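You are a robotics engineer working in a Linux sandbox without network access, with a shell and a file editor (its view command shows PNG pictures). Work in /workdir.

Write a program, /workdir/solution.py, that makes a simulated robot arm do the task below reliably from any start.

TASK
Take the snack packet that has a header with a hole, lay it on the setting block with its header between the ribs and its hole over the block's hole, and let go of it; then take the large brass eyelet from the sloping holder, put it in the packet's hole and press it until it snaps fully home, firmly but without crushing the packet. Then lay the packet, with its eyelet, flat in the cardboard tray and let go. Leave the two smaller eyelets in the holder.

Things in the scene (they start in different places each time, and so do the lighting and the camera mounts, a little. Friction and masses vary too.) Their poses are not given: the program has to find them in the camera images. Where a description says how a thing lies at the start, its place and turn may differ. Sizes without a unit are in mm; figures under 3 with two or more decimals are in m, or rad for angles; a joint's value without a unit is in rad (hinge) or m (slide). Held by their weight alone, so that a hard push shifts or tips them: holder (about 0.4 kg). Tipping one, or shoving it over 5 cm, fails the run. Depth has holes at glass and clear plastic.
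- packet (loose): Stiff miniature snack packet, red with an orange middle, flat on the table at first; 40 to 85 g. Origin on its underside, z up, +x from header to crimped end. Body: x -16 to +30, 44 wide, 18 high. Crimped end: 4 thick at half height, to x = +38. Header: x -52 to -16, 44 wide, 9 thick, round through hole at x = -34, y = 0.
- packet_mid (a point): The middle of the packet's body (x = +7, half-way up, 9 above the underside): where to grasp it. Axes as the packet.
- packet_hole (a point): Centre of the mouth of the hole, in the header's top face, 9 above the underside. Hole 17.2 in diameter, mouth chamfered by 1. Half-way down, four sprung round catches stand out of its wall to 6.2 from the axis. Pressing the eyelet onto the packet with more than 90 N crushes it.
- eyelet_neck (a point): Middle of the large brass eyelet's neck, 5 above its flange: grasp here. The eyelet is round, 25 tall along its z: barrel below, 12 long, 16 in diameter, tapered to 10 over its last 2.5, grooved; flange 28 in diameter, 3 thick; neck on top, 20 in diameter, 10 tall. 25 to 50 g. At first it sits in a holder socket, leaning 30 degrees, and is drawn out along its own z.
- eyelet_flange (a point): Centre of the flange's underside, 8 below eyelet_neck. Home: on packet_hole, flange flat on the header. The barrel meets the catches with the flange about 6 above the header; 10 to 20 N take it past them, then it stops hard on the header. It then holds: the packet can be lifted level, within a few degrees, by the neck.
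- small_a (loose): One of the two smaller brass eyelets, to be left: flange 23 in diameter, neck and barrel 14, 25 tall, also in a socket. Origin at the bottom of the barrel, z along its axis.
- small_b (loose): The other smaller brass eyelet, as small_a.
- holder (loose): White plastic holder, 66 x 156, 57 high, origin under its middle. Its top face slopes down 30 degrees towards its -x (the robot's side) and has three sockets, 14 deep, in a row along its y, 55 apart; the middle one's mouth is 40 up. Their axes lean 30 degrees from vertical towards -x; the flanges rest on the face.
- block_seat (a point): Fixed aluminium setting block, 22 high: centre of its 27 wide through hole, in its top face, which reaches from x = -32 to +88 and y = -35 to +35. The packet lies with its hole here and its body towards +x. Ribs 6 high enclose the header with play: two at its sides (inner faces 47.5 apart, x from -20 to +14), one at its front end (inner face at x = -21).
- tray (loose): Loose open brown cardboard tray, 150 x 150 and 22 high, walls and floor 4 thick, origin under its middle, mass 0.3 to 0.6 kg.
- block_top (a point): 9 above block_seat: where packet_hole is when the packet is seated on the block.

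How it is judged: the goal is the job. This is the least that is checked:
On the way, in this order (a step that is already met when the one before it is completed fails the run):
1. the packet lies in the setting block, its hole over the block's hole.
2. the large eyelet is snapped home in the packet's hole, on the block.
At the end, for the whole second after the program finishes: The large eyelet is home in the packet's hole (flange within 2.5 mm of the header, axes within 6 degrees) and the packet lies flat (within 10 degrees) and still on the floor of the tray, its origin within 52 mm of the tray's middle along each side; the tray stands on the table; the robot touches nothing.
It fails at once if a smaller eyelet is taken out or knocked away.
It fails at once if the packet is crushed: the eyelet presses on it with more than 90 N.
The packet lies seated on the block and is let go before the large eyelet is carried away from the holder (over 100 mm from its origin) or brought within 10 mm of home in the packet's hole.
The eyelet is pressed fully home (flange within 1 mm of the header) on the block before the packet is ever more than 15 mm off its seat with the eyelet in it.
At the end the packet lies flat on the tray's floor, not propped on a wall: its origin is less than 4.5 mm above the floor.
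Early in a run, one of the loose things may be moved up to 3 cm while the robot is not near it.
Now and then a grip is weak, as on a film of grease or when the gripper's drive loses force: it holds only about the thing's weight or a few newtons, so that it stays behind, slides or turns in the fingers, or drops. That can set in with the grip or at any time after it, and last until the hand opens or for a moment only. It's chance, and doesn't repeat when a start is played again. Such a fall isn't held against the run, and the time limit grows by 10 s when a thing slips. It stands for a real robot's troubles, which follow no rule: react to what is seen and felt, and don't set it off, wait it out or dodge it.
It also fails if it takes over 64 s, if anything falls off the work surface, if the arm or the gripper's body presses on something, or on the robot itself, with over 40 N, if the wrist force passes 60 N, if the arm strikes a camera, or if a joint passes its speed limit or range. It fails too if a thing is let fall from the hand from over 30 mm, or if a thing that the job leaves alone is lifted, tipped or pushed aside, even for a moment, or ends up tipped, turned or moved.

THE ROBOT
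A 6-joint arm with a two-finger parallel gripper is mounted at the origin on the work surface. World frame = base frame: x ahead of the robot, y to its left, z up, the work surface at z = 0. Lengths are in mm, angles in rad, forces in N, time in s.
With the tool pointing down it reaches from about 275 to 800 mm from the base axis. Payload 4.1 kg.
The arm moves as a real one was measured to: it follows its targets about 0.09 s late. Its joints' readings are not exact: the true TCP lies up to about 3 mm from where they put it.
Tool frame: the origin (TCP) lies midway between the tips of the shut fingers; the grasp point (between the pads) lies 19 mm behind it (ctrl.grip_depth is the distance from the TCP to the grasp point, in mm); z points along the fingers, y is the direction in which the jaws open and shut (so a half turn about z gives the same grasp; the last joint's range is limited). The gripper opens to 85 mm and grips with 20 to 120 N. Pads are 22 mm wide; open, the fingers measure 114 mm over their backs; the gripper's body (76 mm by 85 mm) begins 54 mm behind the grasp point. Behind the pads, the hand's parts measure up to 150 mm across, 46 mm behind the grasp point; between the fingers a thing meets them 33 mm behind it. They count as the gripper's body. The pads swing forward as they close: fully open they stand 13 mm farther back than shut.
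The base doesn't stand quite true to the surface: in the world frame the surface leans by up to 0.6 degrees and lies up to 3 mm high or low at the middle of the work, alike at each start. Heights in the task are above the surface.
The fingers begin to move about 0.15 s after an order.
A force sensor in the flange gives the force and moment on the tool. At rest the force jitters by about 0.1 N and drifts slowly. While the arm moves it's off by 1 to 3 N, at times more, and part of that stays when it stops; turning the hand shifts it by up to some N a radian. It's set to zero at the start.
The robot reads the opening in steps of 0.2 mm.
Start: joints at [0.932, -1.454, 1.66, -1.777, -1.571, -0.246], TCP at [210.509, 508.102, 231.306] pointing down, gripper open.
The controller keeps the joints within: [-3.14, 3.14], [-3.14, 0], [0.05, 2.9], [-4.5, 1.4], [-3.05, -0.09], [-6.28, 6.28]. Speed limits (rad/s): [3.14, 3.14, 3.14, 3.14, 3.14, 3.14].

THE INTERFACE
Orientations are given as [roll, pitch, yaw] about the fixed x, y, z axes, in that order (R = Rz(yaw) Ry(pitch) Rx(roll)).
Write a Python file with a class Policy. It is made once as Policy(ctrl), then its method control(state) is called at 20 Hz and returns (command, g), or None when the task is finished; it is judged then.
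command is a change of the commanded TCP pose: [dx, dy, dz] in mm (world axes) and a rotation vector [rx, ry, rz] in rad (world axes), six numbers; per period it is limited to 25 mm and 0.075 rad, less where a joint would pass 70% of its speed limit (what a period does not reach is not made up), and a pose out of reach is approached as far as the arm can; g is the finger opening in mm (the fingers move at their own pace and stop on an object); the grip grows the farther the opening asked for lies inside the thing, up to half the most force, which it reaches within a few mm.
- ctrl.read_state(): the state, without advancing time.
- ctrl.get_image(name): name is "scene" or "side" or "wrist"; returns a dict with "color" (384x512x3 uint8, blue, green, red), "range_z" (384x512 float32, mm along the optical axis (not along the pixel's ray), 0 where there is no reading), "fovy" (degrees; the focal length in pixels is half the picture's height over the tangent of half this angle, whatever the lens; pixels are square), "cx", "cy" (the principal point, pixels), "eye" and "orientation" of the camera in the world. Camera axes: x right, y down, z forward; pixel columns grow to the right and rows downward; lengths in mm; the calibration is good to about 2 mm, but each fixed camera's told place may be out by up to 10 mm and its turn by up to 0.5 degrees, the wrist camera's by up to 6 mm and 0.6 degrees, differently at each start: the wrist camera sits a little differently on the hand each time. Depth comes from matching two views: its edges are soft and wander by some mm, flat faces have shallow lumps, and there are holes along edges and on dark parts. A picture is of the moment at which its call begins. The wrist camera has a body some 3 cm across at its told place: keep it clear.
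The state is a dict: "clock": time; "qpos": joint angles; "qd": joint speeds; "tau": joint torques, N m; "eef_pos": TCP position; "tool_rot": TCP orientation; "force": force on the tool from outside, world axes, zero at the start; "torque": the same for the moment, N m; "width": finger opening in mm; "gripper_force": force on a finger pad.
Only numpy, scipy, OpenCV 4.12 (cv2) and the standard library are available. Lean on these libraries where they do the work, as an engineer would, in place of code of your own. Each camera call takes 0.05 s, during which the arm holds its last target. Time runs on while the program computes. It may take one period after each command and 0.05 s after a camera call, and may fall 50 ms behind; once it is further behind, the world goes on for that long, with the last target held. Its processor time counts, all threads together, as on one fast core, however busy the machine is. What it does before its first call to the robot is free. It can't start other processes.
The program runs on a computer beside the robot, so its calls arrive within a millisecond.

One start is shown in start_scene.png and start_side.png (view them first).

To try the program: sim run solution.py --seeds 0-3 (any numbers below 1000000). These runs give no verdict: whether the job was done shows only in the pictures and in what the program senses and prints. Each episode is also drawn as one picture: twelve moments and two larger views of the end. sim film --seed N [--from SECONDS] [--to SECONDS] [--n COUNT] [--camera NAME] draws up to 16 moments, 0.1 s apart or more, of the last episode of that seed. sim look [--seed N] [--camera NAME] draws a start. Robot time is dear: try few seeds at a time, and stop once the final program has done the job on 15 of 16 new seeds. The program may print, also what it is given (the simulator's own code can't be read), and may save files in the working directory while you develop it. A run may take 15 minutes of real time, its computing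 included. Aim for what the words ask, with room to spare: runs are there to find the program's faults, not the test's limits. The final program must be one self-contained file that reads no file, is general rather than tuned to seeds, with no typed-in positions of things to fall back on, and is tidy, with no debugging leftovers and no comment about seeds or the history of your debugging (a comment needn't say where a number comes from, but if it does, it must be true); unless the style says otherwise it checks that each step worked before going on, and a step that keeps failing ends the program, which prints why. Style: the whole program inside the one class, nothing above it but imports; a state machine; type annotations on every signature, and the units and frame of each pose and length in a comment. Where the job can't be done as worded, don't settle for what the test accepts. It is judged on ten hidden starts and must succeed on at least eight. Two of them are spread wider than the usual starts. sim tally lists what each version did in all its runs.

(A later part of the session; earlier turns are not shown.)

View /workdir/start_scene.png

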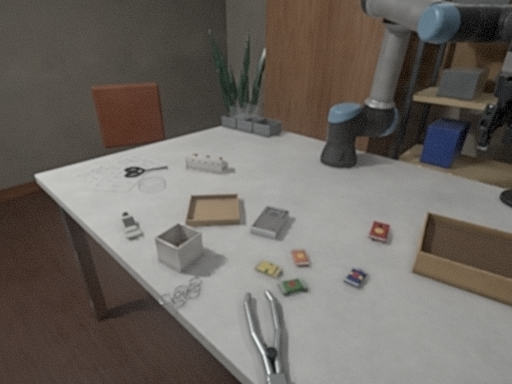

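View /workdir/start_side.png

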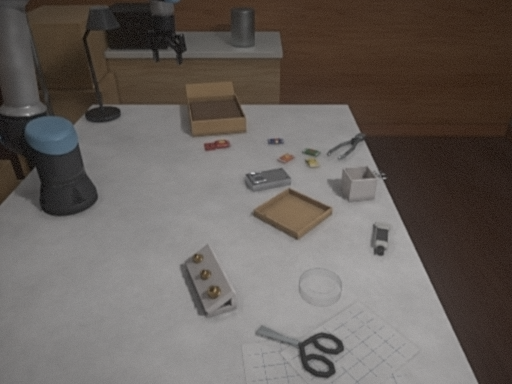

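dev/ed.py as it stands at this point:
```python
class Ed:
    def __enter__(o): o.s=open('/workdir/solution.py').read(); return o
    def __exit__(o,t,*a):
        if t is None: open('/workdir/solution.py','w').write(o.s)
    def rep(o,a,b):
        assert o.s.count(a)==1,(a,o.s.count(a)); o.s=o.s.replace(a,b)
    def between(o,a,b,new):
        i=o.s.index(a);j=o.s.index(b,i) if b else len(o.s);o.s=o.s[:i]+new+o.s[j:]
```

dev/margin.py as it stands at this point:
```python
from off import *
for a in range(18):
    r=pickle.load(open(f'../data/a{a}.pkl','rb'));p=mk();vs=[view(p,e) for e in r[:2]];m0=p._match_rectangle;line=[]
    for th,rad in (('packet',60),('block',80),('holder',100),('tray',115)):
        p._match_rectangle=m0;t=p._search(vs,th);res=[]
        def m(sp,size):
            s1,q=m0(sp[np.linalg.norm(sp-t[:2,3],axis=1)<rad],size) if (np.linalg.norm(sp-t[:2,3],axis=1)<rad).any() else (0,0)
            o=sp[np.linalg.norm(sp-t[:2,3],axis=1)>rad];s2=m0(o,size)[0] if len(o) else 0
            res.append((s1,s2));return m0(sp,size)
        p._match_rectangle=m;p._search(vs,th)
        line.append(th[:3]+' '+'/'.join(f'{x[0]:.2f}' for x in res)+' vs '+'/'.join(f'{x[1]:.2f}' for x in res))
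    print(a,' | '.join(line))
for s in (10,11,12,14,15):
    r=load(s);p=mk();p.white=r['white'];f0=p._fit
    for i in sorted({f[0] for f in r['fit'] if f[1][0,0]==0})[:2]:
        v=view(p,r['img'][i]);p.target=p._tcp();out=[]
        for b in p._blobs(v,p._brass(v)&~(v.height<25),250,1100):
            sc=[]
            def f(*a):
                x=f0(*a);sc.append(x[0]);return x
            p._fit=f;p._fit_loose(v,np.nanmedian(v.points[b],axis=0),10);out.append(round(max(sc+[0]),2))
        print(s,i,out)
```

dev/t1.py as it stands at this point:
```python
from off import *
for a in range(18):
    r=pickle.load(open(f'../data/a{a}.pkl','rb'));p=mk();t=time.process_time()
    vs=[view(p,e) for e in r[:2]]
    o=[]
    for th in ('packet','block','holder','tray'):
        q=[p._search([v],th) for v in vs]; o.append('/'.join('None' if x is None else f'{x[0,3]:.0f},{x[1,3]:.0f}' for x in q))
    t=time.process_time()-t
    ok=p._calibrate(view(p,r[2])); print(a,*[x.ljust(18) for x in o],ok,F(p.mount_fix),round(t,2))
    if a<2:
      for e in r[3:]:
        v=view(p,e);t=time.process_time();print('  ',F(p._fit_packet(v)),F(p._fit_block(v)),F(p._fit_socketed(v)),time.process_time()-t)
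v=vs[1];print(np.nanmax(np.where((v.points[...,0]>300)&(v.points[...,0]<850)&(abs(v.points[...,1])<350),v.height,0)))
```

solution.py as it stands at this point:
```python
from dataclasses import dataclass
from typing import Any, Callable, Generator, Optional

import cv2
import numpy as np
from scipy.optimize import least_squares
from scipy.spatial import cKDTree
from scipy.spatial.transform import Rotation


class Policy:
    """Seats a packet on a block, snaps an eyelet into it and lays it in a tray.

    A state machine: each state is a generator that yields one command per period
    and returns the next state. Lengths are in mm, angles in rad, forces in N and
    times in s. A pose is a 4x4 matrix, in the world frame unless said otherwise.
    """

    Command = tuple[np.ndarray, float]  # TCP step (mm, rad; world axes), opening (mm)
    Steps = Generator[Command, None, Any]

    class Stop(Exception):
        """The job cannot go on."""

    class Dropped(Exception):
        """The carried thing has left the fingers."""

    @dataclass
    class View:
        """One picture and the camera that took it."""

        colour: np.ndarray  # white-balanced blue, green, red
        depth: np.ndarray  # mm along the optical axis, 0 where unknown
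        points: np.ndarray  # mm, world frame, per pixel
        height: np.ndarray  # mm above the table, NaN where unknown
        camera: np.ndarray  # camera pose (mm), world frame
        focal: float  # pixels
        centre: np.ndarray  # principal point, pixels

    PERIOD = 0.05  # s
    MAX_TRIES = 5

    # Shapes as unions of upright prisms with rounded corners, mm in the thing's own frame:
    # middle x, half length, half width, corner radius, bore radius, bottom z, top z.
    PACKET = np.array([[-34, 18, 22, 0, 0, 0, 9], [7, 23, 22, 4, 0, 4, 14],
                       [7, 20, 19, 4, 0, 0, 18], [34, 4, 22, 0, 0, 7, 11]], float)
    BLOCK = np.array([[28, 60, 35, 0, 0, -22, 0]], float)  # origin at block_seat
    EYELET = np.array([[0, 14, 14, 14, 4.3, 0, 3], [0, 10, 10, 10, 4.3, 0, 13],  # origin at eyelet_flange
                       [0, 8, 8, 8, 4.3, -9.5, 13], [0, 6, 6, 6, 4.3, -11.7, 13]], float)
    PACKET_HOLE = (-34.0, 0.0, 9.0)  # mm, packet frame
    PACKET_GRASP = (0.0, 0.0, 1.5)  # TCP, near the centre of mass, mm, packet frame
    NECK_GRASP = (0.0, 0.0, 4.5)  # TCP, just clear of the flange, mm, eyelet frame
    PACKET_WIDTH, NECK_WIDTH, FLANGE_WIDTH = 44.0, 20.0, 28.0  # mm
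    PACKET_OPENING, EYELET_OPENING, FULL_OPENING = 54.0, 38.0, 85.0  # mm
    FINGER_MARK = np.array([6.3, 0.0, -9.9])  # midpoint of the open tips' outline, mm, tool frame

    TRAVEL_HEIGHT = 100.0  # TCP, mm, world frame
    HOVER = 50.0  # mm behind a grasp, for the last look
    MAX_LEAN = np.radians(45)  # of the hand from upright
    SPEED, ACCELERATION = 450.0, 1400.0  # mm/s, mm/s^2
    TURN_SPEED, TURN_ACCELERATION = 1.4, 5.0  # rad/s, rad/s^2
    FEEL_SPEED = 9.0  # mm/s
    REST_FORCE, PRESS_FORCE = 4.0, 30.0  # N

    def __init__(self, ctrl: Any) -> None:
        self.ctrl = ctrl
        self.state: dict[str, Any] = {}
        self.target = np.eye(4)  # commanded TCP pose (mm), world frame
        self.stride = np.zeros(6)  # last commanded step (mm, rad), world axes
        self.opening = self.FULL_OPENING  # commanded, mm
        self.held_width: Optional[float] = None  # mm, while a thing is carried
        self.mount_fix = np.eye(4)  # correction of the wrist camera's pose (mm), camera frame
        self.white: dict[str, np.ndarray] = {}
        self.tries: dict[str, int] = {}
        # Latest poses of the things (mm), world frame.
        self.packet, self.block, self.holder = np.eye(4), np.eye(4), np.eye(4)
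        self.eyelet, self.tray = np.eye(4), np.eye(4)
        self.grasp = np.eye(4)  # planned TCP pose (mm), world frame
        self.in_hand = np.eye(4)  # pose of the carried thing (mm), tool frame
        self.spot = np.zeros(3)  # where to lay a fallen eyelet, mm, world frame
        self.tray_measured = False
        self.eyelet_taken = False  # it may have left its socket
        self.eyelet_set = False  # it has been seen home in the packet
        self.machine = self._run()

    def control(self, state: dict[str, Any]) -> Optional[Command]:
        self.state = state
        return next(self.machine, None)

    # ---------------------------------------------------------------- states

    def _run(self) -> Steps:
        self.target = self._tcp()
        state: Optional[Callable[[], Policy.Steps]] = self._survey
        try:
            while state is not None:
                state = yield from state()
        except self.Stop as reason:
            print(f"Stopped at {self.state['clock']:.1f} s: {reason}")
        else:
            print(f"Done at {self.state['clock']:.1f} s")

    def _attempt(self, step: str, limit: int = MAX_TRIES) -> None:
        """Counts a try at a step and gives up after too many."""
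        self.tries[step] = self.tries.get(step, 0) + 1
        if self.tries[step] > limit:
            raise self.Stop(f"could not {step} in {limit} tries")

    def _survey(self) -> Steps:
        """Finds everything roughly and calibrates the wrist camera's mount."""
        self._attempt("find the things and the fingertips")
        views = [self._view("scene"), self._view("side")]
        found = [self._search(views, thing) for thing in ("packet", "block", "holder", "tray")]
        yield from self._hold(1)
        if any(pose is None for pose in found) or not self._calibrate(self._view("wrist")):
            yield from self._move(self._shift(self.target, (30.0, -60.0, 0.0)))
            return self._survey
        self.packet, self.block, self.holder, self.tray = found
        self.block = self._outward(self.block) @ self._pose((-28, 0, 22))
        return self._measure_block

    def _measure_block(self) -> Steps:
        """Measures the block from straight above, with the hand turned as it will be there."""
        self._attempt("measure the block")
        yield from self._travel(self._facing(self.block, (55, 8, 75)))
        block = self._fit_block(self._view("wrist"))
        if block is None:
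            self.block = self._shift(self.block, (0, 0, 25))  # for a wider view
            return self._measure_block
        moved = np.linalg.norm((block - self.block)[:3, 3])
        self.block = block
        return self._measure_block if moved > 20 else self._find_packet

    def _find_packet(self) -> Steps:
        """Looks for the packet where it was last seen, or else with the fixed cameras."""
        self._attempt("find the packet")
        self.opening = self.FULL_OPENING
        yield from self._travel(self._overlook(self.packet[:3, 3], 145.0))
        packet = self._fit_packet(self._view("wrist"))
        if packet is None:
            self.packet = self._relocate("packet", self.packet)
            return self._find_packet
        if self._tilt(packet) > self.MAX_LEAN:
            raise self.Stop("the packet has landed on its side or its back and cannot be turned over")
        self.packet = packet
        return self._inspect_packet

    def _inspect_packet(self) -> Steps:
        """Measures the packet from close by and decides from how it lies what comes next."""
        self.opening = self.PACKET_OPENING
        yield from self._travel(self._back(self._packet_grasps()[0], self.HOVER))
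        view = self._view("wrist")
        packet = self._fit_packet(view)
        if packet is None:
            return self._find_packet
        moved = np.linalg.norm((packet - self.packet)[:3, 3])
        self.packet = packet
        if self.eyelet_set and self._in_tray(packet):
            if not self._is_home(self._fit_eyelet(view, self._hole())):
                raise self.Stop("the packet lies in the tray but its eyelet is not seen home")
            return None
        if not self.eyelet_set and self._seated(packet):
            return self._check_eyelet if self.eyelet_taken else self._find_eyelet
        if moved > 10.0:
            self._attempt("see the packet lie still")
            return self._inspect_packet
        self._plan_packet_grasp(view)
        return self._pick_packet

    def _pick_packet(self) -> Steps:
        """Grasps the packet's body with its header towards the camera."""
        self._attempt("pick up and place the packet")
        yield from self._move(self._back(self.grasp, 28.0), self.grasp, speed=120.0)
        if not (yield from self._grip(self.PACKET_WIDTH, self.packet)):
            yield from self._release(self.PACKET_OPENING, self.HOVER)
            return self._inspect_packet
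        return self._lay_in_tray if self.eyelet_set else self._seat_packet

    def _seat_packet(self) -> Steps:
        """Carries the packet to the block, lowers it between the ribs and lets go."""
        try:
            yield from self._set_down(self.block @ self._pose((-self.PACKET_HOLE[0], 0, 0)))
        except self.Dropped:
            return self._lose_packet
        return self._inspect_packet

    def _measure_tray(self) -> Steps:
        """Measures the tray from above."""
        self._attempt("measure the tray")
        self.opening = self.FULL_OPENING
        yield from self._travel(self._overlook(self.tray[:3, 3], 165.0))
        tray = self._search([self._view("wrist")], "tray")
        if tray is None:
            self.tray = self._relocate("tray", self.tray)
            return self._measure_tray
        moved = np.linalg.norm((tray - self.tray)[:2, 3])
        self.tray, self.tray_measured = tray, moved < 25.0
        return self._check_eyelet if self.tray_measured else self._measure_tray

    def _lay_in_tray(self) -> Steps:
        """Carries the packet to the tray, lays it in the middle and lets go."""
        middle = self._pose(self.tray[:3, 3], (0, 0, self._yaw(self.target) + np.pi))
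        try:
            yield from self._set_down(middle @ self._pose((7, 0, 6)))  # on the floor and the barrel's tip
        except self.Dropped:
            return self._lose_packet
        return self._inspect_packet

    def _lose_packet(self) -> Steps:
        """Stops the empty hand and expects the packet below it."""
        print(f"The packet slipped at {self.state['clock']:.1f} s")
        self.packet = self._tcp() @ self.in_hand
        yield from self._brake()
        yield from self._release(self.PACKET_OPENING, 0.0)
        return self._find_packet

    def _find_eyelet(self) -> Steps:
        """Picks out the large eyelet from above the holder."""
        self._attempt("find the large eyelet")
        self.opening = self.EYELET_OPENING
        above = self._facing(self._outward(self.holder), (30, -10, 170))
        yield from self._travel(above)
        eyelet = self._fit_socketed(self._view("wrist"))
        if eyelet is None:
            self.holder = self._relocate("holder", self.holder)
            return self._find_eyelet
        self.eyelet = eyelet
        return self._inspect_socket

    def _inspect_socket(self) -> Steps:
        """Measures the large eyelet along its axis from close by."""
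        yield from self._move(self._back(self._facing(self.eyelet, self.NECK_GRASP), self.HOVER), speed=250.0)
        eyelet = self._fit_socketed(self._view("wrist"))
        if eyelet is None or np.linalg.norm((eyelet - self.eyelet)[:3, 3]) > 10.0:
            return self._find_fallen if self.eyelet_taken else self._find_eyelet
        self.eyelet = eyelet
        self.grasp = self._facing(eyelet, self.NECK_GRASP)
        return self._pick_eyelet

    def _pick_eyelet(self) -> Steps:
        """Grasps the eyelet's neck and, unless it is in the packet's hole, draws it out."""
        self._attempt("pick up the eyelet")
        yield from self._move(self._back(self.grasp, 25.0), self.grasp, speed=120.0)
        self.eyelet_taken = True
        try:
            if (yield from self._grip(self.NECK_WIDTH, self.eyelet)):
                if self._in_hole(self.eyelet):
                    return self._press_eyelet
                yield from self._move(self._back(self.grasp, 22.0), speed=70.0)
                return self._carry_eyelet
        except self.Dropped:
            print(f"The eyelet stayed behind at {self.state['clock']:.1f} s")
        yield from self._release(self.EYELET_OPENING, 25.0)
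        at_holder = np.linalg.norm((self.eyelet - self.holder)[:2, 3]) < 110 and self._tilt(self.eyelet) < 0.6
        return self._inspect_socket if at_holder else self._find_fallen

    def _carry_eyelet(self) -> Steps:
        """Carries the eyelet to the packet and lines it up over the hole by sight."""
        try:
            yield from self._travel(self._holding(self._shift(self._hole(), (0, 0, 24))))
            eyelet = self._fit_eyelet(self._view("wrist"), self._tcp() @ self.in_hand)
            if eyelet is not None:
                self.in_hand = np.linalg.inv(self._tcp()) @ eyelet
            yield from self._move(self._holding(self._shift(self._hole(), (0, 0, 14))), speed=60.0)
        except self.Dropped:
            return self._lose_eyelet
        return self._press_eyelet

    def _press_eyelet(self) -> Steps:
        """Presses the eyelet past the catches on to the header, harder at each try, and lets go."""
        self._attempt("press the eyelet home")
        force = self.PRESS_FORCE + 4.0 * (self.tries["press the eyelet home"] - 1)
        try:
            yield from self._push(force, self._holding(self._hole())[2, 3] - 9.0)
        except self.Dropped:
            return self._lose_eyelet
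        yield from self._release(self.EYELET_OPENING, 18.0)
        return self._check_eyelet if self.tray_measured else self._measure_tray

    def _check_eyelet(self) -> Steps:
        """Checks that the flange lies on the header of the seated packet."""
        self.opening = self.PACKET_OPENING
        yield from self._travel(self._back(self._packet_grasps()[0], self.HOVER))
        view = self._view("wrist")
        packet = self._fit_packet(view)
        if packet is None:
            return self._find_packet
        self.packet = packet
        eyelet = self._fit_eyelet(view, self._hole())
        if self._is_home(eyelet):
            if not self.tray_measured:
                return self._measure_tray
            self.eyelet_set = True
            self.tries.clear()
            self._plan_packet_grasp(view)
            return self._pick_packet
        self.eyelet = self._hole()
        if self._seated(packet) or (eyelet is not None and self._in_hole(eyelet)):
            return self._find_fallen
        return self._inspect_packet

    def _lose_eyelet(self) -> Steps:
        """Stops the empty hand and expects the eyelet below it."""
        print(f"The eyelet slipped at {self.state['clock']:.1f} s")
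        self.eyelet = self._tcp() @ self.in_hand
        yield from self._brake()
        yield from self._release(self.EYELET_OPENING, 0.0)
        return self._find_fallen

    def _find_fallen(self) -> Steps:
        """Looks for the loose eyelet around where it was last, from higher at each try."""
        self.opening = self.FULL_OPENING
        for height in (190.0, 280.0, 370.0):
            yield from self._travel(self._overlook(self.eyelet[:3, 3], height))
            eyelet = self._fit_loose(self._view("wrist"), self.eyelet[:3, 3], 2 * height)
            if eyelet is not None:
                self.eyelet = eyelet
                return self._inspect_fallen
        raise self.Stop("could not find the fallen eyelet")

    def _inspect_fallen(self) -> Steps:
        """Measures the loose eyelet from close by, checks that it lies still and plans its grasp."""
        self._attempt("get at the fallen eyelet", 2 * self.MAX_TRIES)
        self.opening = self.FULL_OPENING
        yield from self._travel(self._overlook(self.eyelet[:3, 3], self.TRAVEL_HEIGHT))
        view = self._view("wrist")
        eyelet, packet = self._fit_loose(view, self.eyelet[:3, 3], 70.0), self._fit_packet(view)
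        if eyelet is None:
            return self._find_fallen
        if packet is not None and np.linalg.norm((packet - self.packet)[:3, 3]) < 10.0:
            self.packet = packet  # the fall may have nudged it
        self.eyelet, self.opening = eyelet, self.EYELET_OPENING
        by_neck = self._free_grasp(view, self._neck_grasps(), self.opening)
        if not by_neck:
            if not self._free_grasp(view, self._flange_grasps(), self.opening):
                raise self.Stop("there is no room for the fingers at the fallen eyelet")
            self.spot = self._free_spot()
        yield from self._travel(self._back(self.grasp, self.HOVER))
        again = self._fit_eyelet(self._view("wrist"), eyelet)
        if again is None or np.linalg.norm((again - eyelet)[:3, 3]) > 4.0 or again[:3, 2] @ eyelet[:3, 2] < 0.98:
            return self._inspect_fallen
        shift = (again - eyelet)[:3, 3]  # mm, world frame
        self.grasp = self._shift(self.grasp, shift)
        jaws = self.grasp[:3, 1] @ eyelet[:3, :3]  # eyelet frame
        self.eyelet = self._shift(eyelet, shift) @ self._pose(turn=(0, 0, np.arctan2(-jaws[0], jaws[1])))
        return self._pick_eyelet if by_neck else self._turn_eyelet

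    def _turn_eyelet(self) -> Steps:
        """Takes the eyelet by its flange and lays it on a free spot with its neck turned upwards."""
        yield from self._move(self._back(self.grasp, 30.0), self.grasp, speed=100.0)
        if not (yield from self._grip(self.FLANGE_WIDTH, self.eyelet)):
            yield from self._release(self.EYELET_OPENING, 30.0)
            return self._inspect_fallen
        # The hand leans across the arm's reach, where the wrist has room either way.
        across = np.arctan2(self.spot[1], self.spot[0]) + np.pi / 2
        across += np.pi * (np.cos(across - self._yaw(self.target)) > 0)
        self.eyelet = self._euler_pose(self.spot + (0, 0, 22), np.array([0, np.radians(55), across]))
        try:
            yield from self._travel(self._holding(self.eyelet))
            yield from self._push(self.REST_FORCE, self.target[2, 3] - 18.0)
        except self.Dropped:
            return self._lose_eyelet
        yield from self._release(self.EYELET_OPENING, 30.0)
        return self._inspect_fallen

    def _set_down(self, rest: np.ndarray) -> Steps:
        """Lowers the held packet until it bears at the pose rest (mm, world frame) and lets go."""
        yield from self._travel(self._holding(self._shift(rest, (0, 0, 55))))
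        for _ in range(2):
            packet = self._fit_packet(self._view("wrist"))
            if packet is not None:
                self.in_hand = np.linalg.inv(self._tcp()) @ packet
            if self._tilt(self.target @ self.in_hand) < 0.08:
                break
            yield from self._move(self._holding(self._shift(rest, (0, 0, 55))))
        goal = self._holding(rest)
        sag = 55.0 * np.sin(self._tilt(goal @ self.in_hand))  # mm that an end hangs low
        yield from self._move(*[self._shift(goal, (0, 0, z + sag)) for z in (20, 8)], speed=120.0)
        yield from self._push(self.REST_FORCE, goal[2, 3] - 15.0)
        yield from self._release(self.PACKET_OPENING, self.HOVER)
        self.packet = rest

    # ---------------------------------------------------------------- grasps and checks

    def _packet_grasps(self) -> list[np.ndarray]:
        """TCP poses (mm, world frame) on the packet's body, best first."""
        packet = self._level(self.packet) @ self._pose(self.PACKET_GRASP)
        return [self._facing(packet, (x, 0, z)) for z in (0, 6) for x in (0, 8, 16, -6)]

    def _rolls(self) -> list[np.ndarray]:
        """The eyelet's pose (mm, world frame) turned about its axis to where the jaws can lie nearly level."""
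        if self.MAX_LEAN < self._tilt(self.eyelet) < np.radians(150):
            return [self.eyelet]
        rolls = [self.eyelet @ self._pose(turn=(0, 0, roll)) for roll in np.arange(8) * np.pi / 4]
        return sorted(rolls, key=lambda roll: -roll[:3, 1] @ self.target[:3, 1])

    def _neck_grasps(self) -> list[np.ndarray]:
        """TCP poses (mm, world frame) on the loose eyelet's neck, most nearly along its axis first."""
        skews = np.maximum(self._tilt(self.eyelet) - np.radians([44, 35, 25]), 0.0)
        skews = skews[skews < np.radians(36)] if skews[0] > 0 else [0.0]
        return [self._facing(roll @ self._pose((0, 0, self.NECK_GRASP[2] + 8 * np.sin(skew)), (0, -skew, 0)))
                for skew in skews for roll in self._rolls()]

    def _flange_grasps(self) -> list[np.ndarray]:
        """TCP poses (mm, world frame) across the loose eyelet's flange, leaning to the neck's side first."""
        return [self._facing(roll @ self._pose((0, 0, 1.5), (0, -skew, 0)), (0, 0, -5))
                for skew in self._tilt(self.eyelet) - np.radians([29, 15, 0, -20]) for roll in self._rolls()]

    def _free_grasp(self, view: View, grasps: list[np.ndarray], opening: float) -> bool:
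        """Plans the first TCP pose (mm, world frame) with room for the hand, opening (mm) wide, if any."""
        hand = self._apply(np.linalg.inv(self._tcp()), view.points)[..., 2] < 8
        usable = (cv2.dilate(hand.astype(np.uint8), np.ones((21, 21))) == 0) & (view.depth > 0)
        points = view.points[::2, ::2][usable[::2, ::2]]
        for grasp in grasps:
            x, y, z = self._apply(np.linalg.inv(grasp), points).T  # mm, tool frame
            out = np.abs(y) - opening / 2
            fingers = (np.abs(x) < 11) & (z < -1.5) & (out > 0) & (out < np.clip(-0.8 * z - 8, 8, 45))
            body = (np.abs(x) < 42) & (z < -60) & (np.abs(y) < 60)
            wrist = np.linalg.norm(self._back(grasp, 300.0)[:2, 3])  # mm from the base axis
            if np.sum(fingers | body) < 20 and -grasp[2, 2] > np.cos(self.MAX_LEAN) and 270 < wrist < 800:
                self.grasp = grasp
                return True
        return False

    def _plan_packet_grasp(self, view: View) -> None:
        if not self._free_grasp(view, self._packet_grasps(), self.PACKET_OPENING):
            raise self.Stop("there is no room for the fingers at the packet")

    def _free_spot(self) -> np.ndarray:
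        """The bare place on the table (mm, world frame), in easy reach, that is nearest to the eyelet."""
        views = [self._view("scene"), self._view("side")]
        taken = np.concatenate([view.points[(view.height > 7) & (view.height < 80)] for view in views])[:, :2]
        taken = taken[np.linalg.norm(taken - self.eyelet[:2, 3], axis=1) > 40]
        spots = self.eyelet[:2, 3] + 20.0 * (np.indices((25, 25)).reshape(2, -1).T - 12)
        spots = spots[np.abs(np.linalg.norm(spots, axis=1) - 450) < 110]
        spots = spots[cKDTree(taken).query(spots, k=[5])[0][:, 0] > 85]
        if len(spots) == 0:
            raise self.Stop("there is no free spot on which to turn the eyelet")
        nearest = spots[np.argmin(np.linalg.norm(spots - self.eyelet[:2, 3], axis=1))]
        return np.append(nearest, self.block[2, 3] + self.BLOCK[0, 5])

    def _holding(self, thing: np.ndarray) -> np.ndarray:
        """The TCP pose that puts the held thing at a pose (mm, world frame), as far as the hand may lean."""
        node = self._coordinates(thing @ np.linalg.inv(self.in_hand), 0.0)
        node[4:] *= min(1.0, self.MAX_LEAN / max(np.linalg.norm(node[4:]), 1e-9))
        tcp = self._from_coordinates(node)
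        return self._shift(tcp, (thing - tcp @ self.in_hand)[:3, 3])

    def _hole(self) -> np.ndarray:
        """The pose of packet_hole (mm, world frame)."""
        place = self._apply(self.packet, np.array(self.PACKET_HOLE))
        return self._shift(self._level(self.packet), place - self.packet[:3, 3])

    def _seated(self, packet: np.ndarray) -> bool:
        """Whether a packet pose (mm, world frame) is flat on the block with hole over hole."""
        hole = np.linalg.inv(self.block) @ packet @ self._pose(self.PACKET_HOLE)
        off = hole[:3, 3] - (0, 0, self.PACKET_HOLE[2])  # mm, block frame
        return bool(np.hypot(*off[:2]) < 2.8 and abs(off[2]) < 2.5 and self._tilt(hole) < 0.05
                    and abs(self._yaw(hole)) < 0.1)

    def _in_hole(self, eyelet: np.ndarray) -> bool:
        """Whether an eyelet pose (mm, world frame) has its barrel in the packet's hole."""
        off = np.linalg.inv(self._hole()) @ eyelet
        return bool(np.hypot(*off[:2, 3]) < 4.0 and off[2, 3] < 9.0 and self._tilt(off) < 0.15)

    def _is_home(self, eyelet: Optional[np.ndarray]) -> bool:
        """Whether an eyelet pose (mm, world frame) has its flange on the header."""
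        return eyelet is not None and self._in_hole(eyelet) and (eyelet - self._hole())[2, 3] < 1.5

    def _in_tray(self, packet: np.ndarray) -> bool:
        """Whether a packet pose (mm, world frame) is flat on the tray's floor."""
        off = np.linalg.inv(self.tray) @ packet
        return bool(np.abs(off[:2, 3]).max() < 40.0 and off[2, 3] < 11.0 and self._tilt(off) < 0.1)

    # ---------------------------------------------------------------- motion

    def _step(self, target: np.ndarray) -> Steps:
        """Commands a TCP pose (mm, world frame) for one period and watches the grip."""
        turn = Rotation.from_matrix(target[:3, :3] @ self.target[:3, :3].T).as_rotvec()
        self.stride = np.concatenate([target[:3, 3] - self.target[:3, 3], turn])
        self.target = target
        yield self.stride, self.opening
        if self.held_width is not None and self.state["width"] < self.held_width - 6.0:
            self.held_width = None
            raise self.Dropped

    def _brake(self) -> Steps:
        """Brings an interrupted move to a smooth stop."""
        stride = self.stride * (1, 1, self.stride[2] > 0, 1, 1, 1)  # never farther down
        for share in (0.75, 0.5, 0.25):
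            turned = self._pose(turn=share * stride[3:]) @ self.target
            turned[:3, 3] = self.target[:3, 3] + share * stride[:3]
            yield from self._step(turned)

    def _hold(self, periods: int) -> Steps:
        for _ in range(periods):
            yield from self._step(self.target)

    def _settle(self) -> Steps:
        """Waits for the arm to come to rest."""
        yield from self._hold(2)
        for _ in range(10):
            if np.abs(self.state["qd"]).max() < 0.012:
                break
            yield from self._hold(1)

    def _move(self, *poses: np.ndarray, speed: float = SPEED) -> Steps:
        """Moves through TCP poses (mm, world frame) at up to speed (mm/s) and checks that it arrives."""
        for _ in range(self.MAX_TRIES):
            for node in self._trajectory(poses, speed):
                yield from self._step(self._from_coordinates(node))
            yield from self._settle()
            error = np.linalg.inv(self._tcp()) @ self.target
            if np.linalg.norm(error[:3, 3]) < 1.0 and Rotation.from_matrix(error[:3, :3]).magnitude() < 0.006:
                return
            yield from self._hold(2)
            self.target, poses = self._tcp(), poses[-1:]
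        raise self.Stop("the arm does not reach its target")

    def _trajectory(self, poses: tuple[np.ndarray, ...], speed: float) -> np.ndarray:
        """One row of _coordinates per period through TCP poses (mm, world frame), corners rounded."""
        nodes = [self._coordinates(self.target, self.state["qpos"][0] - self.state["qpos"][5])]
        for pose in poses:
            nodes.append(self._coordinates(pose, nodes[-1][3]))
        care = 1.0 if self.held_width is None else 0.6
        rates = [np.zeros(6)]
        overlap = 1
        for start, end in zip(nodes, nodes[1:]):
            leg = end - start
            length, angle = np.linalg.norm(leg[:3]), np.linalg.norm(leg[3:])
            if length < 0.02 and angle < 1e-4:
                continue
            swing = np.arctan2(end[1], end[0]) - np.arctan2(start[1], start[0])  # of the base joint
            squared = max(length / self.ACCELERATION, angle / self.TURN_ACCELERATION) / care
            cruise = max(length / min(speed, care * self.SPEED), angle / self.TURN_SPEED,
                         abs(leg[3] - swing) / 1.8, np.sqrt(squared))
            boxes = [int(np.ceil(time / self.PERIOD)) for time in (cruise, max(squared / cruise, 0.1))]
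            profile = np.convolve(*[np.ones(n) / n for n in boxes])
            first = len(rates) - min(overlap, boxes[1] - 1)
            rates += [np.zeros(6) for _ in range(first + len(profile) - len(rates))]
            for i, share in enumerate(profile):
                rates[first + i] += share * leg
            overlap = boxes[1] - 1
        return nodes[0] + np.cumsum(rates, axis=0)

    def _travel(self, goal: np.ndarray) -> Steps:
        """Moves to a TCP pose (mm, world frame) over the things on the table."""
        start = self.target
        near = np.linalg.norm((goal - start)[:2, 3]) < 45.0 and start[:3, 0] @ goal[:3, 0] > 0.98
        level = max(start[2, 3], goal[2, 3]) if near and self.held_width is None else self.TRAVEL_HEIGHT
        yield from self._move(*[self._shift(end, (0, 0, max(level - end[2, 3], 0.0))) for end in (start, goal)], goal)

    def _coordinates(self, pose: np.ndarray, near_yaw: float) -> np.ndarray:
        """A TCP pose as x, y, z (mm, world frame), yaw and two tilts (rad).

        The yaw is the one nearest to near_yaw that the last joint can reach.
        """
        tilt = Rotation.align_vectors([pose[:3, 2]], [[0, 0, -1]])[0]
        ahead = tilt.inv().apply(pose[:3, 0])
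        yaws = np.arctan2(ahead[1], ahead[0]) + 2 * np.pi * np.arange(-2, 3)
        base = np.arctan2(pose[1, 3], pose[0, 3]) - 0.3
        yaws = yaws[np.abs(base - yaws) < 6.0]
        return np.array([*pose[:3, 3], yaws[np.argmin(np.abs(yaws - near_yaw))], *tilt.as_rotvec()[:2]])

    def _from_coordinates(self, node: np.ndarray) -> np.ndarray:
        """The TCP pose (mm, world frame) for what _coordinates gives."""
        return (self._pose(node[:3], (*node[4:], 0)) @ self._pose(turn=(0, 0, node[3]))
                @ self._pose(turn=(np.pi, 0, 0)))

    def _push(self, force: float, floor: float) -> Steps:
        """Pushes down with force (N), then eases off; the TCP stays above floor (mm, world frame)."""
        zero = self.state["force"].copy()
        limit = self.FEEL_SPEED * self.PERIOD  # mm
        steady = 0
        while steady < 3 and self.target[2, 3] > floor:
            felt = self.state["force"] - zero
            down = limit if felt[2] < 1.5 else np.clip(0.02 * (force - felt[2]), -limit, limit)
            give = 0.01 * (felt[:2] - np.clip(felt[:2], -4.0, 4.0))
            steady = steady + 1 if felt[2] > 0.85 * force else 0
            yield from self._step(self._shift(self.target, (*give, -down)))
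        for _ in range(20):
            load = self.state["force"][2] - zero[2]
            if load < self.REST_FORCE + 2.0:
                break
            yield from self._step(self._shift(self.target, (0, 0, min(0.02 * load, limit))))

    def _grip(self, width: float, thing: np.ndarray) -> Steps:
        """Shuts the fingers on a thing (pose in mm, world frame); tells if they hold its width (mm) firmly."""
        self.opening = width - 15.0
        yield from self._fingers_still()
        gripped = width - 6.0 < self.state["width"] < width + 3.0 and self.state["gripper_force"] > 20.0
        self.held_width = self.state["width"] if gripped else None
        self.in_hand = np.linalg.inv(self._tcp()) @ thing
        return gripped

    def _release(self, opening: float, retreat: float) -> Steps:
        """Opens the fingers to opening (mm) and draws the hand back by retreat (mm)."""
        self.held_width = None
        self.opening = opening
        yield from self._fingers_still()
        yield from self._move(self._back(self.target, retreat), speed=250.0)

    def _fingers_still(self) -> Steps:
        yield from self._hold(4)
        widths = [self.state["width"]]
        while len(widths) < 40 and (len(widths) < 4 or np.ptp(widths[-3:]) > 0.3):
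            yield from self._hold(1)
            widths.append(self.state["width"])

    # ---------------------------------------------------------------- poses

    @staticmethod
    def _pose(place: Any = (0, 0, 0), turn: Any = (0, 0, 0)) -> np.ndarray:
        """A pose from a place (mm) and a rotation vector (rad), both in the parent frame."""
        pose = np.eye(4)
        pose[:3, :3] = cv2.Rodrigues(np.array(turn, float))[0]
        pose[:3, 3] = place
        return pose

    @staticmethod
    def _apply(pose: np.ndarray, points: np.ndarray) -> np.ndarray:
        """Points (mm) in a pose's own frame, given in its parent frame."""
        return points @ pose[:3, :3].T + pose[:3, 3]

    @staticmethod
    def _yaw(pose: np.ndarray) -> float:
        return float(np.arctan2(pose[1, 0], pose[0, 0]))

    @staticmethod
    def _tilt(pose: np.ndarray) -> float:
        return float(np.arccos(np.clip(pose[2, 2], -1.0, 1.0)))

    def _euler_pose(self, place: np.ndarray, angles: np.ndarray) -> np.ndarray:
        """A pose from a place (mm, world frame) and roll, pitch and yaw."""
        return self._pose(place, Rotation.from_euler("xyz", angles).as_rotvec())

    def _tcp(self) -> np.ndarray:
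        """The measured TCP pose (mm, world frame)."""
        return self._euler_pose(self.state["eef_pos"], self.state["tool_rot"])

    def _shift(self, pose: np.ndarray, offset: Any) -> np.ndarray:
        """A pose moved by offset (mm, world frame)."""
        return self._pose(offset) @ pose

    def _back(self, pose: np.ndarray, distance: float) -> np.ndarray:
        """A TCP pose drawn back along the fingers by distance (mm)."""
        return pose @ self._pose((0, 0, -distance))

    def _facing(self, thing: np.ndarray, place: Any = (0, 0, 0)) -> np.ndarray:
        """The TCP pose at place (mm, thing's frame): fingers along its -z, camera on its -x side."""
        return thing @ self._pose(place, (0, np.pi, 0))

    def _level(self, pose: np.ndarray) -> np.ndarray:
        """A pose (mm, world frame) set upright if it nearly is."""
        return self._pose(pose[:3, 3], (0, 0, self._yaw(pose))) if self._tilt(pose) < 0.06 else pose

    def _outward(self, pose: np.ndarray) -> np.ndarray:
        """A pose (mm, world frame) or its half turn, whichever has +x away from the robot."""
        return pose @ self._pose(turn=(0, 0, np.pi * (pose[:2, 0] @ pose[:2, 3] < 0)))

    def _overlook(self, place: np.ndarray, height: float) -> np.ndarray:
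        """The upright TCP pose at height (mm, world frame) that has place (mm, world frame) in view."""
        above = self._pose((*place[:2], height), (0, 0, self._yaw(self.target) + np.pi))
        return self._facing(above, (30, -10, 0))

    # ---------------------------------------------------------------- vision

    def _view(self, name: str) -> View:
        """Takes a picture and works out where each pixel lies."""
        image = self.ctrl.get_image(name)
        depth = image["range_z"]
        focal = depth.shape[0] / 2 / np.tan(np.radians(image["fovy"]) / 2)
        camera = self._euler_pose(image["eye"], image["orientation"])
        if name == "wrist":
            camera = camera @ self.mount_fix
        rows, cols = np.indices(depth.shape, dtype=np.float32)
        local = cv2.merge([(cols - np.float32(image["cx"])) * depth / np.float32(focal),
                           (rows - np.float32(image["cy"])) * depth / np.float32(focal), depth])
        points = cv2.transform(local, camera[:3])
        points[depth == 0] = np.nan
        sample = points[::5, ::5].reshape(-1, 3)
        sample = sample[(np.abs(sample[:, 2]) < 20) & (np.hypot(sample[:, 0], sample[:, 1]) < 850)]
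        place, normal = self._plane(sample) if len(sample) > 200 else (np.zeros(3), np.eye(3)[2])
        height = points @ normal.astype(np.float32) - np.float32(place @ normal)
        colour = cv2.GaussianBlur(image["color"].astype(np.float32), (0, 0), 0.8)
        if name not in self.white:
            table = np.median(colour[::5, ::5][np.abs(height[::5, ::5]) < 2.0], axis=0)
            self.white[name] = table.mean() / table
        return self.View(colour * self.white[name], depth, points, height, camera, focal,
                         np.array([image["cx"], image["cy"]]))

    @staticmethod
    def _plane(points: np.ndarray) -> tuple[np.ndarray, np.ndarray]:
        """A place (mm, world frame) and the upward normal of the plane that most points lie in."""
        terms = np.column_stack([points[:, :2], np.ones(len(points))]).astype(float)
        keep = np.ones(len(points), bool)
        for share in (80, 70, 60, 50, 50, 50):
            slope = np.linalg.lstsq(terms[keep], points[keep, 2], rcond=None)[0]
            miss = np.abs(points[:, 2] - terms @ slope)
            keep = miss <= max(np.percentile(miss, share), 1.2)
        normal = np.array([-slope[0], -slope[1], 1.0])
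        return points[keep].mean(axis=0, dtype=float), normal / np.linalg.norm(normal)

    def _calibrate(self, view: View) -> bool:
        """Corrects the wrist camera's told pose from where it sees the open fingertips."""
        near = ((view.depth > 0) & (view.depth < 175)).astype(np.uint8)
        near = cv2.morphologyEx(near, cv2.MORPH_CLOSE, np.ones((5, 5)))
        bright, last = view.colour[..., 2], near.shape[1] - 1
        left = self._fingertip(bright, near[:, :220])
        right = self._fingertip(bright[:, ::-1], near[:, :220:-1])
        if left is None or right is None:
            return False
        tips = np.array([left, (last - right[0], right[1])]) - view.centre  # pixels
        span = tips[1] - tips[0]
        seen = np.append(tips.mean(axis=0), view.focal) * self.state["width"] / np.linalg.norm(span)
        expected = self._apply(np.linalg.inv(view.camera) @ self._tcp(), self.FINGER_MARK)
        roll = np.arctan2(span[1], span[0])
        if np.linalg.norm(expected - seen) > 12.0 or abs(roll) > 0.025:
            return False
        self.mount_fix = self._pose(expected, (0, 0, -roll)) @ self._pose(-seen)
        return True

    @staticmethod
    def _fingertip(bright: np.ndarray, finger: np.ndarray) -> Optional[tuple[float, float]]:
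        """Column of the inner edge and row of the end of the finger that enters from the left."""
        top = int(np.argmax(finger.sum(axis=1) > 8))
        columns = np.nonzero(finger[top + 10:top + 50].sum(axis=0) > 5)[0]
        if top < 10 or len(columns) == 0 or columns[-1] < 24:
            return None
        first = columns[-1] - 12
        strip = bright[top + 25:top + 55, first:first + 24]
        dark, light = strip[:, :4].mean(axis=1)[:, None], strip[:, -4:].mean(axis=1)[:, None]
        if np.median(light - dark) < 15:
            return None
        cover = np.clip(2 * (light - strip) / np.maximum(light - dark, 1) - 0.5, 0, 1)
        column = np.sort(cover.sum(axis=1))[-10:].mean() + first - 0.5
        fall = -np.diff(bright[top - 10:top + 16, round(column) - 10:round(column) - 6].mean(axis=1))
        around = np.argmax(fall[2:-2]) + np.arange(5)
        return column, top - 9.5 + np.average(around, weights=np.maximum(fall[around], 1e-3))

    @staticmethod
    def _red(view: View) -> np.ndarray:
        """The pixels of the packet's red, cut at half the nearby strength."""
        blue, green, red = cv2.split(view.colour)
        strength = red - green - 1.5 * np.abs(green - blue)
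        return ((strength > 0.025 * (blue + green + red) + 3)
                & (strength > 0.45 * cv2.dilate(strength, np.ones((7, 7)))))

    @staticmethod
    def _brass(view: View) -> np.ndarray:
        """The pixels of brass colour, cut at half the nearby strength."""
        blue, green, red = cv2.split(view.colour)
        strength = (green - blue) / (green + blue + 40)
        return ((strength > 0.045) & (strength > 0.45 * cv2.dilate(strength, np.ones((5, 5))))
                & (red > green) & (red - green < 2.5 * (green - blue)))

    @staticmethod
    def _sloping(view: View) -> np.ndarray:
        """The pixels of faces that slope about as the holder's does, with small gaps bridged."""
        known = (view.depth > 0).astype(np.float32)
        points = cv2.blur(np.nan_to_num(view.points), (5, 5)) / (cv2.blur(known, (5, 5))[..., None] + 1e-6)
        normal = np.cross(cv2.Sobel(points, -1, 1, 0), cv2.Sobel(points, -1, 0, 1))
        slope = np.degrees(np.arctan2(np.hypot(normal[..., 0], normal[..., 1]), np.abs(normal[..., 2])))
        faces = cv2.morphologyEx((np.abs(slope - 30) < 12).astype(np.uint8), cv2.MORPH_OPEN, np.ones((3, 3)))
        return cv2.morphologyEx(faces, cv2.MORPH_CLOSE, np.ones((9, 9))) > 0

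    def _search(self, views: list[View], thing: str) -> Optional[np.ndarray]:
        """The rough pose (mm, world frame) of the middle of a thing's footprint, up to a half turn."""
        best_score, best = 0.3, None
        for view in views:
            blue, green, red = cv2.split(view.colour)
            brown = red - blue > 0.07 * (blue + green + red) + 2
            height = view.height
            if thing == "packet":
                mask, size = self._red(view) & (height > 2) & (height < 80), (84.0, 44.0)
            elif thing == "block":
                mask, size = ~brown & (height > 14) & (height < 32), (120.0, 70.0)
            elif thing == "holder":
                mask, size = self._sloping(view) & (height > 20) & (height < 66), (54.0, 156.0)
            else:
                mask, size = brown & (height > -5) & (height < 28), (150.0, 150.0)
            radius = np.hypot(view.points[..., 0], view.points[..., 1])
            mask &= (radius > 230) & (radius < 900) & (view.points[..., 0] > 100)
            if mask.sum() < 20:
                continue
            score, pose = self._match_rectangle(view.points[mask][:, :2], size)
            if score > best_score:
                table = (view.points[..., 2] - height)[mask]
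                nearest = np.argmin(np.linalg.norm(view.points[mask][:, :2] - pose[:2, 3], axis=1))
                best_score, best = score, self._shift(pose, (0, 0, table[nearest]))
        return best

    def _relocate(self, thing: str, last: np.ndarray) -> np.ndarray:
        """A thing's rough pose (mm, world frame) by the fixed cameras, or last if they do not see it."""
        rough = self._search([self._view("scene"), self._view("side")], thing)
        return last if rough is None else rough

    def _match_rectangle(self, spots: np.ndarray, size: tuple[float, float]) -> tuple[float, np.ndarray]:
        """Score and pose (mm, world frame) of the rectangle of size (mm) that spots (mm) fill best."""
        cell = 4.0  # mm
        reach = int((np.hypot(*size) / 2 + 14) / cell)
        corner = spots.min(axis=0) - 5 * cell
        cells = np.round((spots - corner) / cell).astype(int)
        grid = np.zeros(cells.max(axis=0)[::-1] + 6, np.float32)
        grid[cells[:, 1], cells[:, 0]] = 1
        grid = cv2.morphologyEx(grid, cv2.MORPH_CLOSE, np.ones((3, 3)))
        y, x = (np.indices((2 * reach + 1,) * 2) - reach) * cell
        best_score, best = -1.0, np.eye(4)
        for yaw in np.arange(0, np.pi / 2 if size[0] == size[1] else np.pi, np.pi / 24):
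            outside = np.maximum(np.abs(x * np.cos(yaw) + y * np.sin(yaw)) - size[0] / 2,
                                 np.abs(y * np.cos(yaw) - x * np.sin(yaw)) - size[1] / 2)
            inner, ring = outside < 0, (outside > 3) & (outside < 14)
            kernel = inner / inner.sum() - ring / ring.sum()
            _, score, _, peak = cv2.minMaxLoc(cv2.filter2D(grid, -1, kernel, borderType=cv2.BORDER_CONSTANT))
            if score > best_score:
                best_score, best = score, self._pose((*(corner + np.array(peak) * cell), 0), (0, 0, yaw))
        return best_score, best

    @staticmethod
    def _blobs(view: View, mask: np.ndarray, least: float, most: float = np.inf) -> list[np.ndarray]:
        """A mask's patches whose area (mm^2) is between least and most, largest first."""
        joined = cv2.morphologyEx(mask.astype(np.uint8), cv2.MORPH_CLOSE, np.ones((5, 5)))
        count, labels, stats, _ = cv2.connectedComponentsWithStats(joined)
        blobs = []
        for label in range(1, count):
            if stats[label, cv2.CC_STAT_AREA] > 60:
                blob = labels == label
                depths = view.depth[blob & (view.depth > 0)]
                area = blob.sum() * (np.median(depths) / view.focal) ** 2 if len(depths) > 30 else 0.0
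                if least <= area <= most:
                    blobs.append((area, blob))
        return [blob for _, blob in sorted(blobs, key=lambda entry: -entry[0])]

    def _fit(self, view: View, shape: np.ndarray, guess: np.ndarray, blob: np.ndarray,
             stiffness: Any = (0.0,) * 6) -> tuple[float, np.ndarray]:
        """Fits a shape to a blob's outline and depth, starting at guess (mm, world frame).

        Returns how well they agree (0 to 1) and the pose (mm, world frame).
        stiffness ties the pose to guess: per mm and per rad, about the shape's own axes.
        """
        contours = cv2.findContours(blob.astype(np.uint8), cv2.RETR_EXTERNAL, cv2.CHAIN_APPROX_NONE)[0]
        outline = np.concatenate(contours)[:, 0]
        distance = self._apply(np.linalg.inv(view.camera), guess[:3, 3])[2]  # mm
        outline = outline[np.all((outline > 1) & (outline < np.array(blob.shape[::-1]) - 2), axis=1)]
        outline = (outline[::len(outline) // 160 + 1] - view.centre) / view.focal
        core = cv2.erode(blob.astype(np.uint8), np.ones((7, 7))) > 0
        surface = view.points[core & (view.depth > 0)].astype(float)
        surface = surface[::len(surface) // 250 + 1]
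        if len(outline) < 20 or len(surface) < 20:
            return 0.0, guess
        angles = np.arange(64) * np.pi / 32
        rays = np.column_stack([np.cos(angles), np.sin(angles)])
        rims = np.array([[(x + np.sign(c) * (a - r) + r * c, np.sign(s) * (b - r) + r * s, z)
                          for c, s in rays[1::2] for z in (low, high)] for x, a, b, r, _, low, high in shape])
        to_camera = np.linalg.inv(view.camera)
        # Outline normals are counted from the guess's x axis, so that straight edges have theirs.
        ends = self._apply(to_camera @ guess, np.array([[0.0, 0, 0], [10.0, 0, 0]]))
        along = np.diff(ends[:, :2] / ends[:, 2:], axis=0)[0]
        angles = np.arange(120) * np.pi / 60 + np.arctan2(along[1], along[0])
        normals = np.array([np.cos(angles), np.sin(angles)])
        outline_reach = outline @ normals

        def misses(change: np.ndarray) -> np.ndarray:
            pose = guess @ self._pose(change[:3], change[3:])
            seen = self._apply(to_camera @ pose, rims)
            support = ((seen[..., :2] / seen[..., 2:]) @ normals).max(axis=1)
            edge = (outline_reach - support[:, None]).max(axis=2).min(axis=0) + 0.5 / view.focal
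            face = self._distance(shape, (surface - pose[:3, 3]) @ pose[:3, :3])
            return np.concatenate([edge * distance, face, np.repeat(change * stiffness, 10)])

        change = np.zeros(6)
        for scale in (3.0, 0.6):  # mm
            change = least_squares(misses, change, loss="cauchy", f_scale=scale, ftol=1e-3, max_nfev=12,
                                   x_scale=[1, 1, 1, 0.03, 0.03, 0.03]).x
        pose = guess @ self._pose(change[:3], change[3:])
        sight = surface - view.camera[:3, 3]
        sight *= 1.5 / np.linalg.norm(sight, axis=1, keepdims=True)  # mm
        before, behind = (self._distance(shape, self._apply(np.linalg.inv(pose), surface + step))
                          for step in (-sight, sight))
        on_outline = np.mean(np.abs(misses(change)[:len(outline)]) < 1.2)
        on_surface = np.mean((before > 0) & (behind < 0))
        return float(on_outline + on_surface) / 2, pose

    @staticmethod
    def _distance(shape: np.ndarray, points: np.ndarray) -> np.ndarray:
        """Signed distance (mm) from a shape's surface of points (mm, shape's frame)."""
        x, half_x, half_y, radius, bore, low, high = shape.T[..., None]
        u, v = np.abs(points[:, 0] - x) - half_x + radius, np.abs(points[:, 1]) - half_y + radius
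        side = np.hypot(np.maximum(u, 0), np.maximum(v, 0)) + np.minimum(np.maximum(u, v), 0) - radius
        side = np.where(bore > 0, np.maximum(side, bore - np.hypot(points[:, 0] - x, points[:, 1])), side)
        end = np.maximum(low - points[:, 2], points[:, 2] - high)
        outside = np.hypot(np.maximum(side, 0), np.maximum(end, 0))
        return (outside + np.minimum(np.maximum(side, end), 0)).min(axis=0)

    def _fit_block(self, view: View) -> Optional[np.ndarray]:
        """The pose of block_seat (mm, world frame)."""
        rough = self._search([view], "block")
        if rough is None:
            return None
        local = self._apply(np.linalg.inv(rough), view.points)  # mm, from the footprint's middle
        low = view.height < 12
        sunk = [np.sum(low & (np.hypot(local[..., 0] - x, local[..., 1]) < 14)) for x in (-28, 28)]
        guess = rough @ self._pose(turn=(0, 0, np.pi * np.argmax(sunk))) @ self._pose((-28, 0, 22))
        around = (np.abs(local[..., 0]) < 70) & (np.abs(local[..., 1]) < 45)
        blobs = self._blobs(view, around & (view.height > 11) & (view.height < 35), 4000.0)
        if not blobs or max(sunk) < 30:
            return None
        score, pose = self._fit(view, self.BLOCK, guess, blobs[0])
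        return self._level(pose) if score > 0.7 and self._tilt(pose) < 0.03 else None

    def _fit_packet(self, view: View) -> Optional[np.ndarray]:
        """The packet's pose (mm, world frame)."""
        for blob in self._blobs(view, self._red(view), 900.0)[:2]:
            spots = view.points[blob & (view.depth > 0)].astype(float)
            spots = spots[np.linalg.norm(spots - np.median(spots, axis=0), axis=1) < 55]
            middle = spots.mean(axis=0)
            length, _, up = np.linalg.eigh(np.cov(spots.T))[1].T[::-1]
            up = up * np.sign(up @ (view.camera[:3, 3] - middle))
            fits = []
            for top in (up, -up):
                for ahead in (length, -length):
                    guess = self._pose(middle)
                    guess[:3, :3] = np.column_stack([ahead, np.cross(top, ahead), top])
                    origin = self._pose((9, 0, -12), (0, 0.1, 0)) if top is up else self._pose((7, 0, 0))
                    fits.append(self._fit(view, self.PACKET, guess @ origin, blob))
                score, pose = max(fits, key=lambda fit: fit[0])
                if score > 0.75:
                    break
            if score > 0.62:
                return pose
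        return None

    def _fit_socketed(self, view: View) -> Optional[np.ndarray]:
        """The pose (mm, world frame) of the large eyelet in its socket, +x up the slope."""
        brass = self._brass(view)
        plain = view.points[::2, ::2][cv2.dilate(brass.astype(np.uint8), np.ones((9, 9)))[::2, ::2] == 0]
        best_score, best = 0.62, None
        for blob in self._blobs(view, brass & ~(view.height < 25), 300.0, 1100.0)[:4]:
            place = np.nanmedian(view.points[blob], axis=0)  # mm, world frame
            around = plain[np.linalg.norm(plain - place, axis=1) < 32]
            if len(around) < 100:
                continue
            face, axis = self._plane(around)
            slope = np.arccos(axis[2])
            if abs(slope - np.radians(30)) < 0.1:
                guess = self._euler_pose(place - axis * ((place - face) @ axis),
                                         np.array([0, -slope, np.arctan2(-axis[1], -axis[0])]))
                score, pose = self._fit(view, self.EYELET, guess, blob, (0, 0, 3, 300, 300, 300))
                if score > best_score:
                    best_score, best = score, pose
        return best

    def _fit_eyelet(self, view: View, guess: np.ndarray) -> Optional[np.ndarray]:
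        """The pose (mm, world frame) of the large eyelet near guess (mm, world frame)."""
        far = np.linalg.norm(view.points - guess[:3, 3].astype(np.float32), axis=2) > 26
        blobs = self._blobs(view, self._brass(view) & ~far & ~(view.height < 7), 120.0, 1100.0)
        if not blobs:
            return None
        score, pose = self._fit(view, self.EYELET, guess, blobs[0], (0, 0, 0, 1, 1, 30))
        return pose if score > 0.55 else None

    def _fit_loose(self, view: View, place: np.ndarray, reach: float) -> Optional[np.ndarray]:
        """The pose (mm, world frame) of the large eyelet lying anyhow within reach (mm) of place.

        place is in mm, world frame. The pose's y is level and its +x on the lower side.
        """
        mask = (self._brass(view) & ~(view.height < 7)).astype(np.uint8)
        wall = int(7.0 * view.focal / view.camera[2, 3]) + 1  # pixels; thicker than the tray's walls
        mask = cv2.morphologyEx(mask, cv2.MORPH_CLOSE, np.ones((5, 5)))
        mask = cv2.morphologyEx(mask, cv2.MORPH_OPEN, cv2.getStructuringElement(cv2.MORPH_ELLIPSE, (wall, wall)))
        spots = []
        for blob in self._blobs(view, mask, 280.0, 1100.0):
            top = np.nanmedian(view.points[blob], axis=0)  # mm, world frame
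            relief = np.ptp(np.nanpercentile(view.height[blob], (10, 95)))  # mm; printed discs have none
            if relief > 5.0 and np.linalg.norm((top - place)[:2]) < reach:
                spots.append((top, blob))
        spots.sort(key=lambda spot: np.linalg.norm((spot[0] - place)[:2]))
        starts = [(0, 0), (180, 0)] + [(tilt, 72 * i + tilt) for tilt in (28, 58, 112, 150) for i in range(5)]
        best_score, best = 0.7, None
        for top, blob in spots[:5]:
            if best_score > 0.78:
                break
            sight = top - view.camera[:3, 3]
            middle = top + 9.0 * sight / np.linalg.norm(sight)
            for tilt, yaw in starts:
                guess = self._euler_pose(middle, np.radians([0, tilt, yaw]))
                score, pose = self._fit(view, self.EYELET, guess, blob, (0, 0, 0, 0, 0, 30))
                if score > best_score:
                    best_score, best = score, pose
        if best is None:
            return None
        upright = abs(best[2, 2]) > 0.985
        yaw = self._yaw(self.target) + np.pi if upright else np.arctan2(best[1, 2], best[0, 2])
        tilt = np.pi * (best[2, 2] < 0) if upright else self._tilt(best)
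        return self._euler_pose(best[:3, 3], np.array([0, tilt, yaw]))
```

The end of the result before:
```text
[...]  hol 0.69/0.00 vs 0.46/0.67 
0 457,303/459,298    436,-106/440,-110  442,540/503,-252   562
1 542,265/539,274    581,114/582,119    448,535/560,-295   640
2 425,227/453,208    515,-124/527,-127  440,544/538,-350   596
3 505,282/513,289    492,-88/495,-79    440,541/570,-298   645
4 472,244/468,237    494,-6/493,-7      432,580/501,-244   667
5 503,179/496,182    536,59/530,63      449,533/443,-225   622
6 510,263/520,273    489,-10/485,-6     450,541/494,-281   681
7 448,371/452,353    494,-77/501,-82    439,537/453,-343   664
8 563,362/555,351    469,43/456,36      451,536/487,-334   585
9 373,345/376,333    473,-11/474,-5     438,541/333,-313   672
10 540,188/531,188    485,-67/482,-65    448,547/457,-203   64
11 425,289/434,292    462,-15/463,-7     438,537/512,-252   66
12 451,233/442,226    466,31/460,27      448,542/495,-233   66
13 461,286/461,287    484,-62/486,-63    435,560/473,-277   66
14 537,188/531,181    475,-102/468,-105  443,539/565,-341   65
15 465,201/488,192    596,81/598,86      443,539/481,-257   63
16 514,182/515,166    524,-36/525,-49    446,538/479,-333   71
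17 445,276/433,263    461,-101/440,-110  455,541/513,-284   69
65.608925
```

```bash
cd /workdir/dev; python3 - <<'E'
from ed import Ed
with Ed() as e:
    e.between("    @staticmethod\n    def _sloping","    def _search(","")
    e.rep('''                mask, size = self._sloping(view) & (height > 20) & (height < 66), (54.0, 156.0)''','''                cardboard = np.zeros(brown.shape, np.uint8)
                for blob in self._blobs(view, brown & (height > 26) & (height < 150), 4000.0):
                    cardboard |= cv2.dilate(blob.astype(np.uint8), np.ones((15, 15)))
                mask, size = (cardboard == 0) & (height > 26) & (height < 66), (56.0, 156.0)''')
E
OMP_NUM_THREADS=1 python3 margin.py | head -18 | cut -d'|' -f3;  OMP_NUM_THREADS=1 python3 t1.py | grep -v '^  ' | cut -c36-62,100-
```

```text
 hol 0.76/0.91 vs 0.44/0.34 
 hol 0.61/0.80 vs 0.49/0.41 
 hol 0.78/0.90 vs 0.28/0.44 
 hol 0.50/0.78 vs 0.34/0.42 
 hol 0.62/0.89 vs 0.42/0.33 
 hol 0.50/0.85 vs 0.38/0.31 
 hol 0.51/0.84 vs 0.46/0.32 
 hol 0.56/0.85 vs 0.37/0.38 
 hol 0.66/0.83 vs 0.43/0.37 
 hol 0.45/0.84 vs 0.37/0.34 
 hol 0.60/0.87 vs 0.46/0.36 
 hol 0.66/0.89 vs 0.40/0.34 
 hol 0.69/0.87 vs 0.38/0.37 
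 hol 0.47/0.83 vs 0.39/0.38 
 hol 0.64/0.80 vs 0.47/0.35 
 hol 0.46/0.80 vs 0.30/0.38 
 hol 0.65/0.84 vs 0.38/0.41 
 hol 0.50/0.81 vs 0.31/0.46 
110  501,-265/502,-275  562 [0.  0.  0.5] 0.26
9    573,-298/566,-299  640 [0.  0.  0.3] 0.27
127  525,-351/539,-357  596 [ 0.   0.  -0.4] 0.24
9    578,-297/579,-303  645 [0.  0.  0.1] 0.25
     510,-258/501,-264  667 [0.  0.  0.4] 0.26
     467,-235/448,-232  622 [ 0.   0.  -0.2] 0.25
     506,-286/498,-284  681 [0.  0.  0.3] 0.27
2    451,-343/455,-347  664.  0.  0.3] 0.25
     508,-324/494,-338  585 [ 0.   0.  -0.5] 0.28
     351,-316/339,-317  672 [0. 0. 0.] 0.29
65    466,-235/457,-236  64] [0.  0.  0.2] 0.26
7     517,-260/514,-256  66] [ 0.   0.  -0.3] 0.25
      515,-218/503,-233  66] [ 0.   0.  -0.1] 0.23
63    479,-280/474,-281  66] [ 0.   0.  -0.2] 0.25
-105  578,-333/569,-345  65] [ 0.  0. -0.] 0.24
      495,-257/488,-257  63 0.  0. -0.] 0.23
49    485,-317/483,-338  71] [ 0.   0.  -0.2] 0.24
-110  541,-279/518,-289  69 0.   0.  -0.3] 0.23
```

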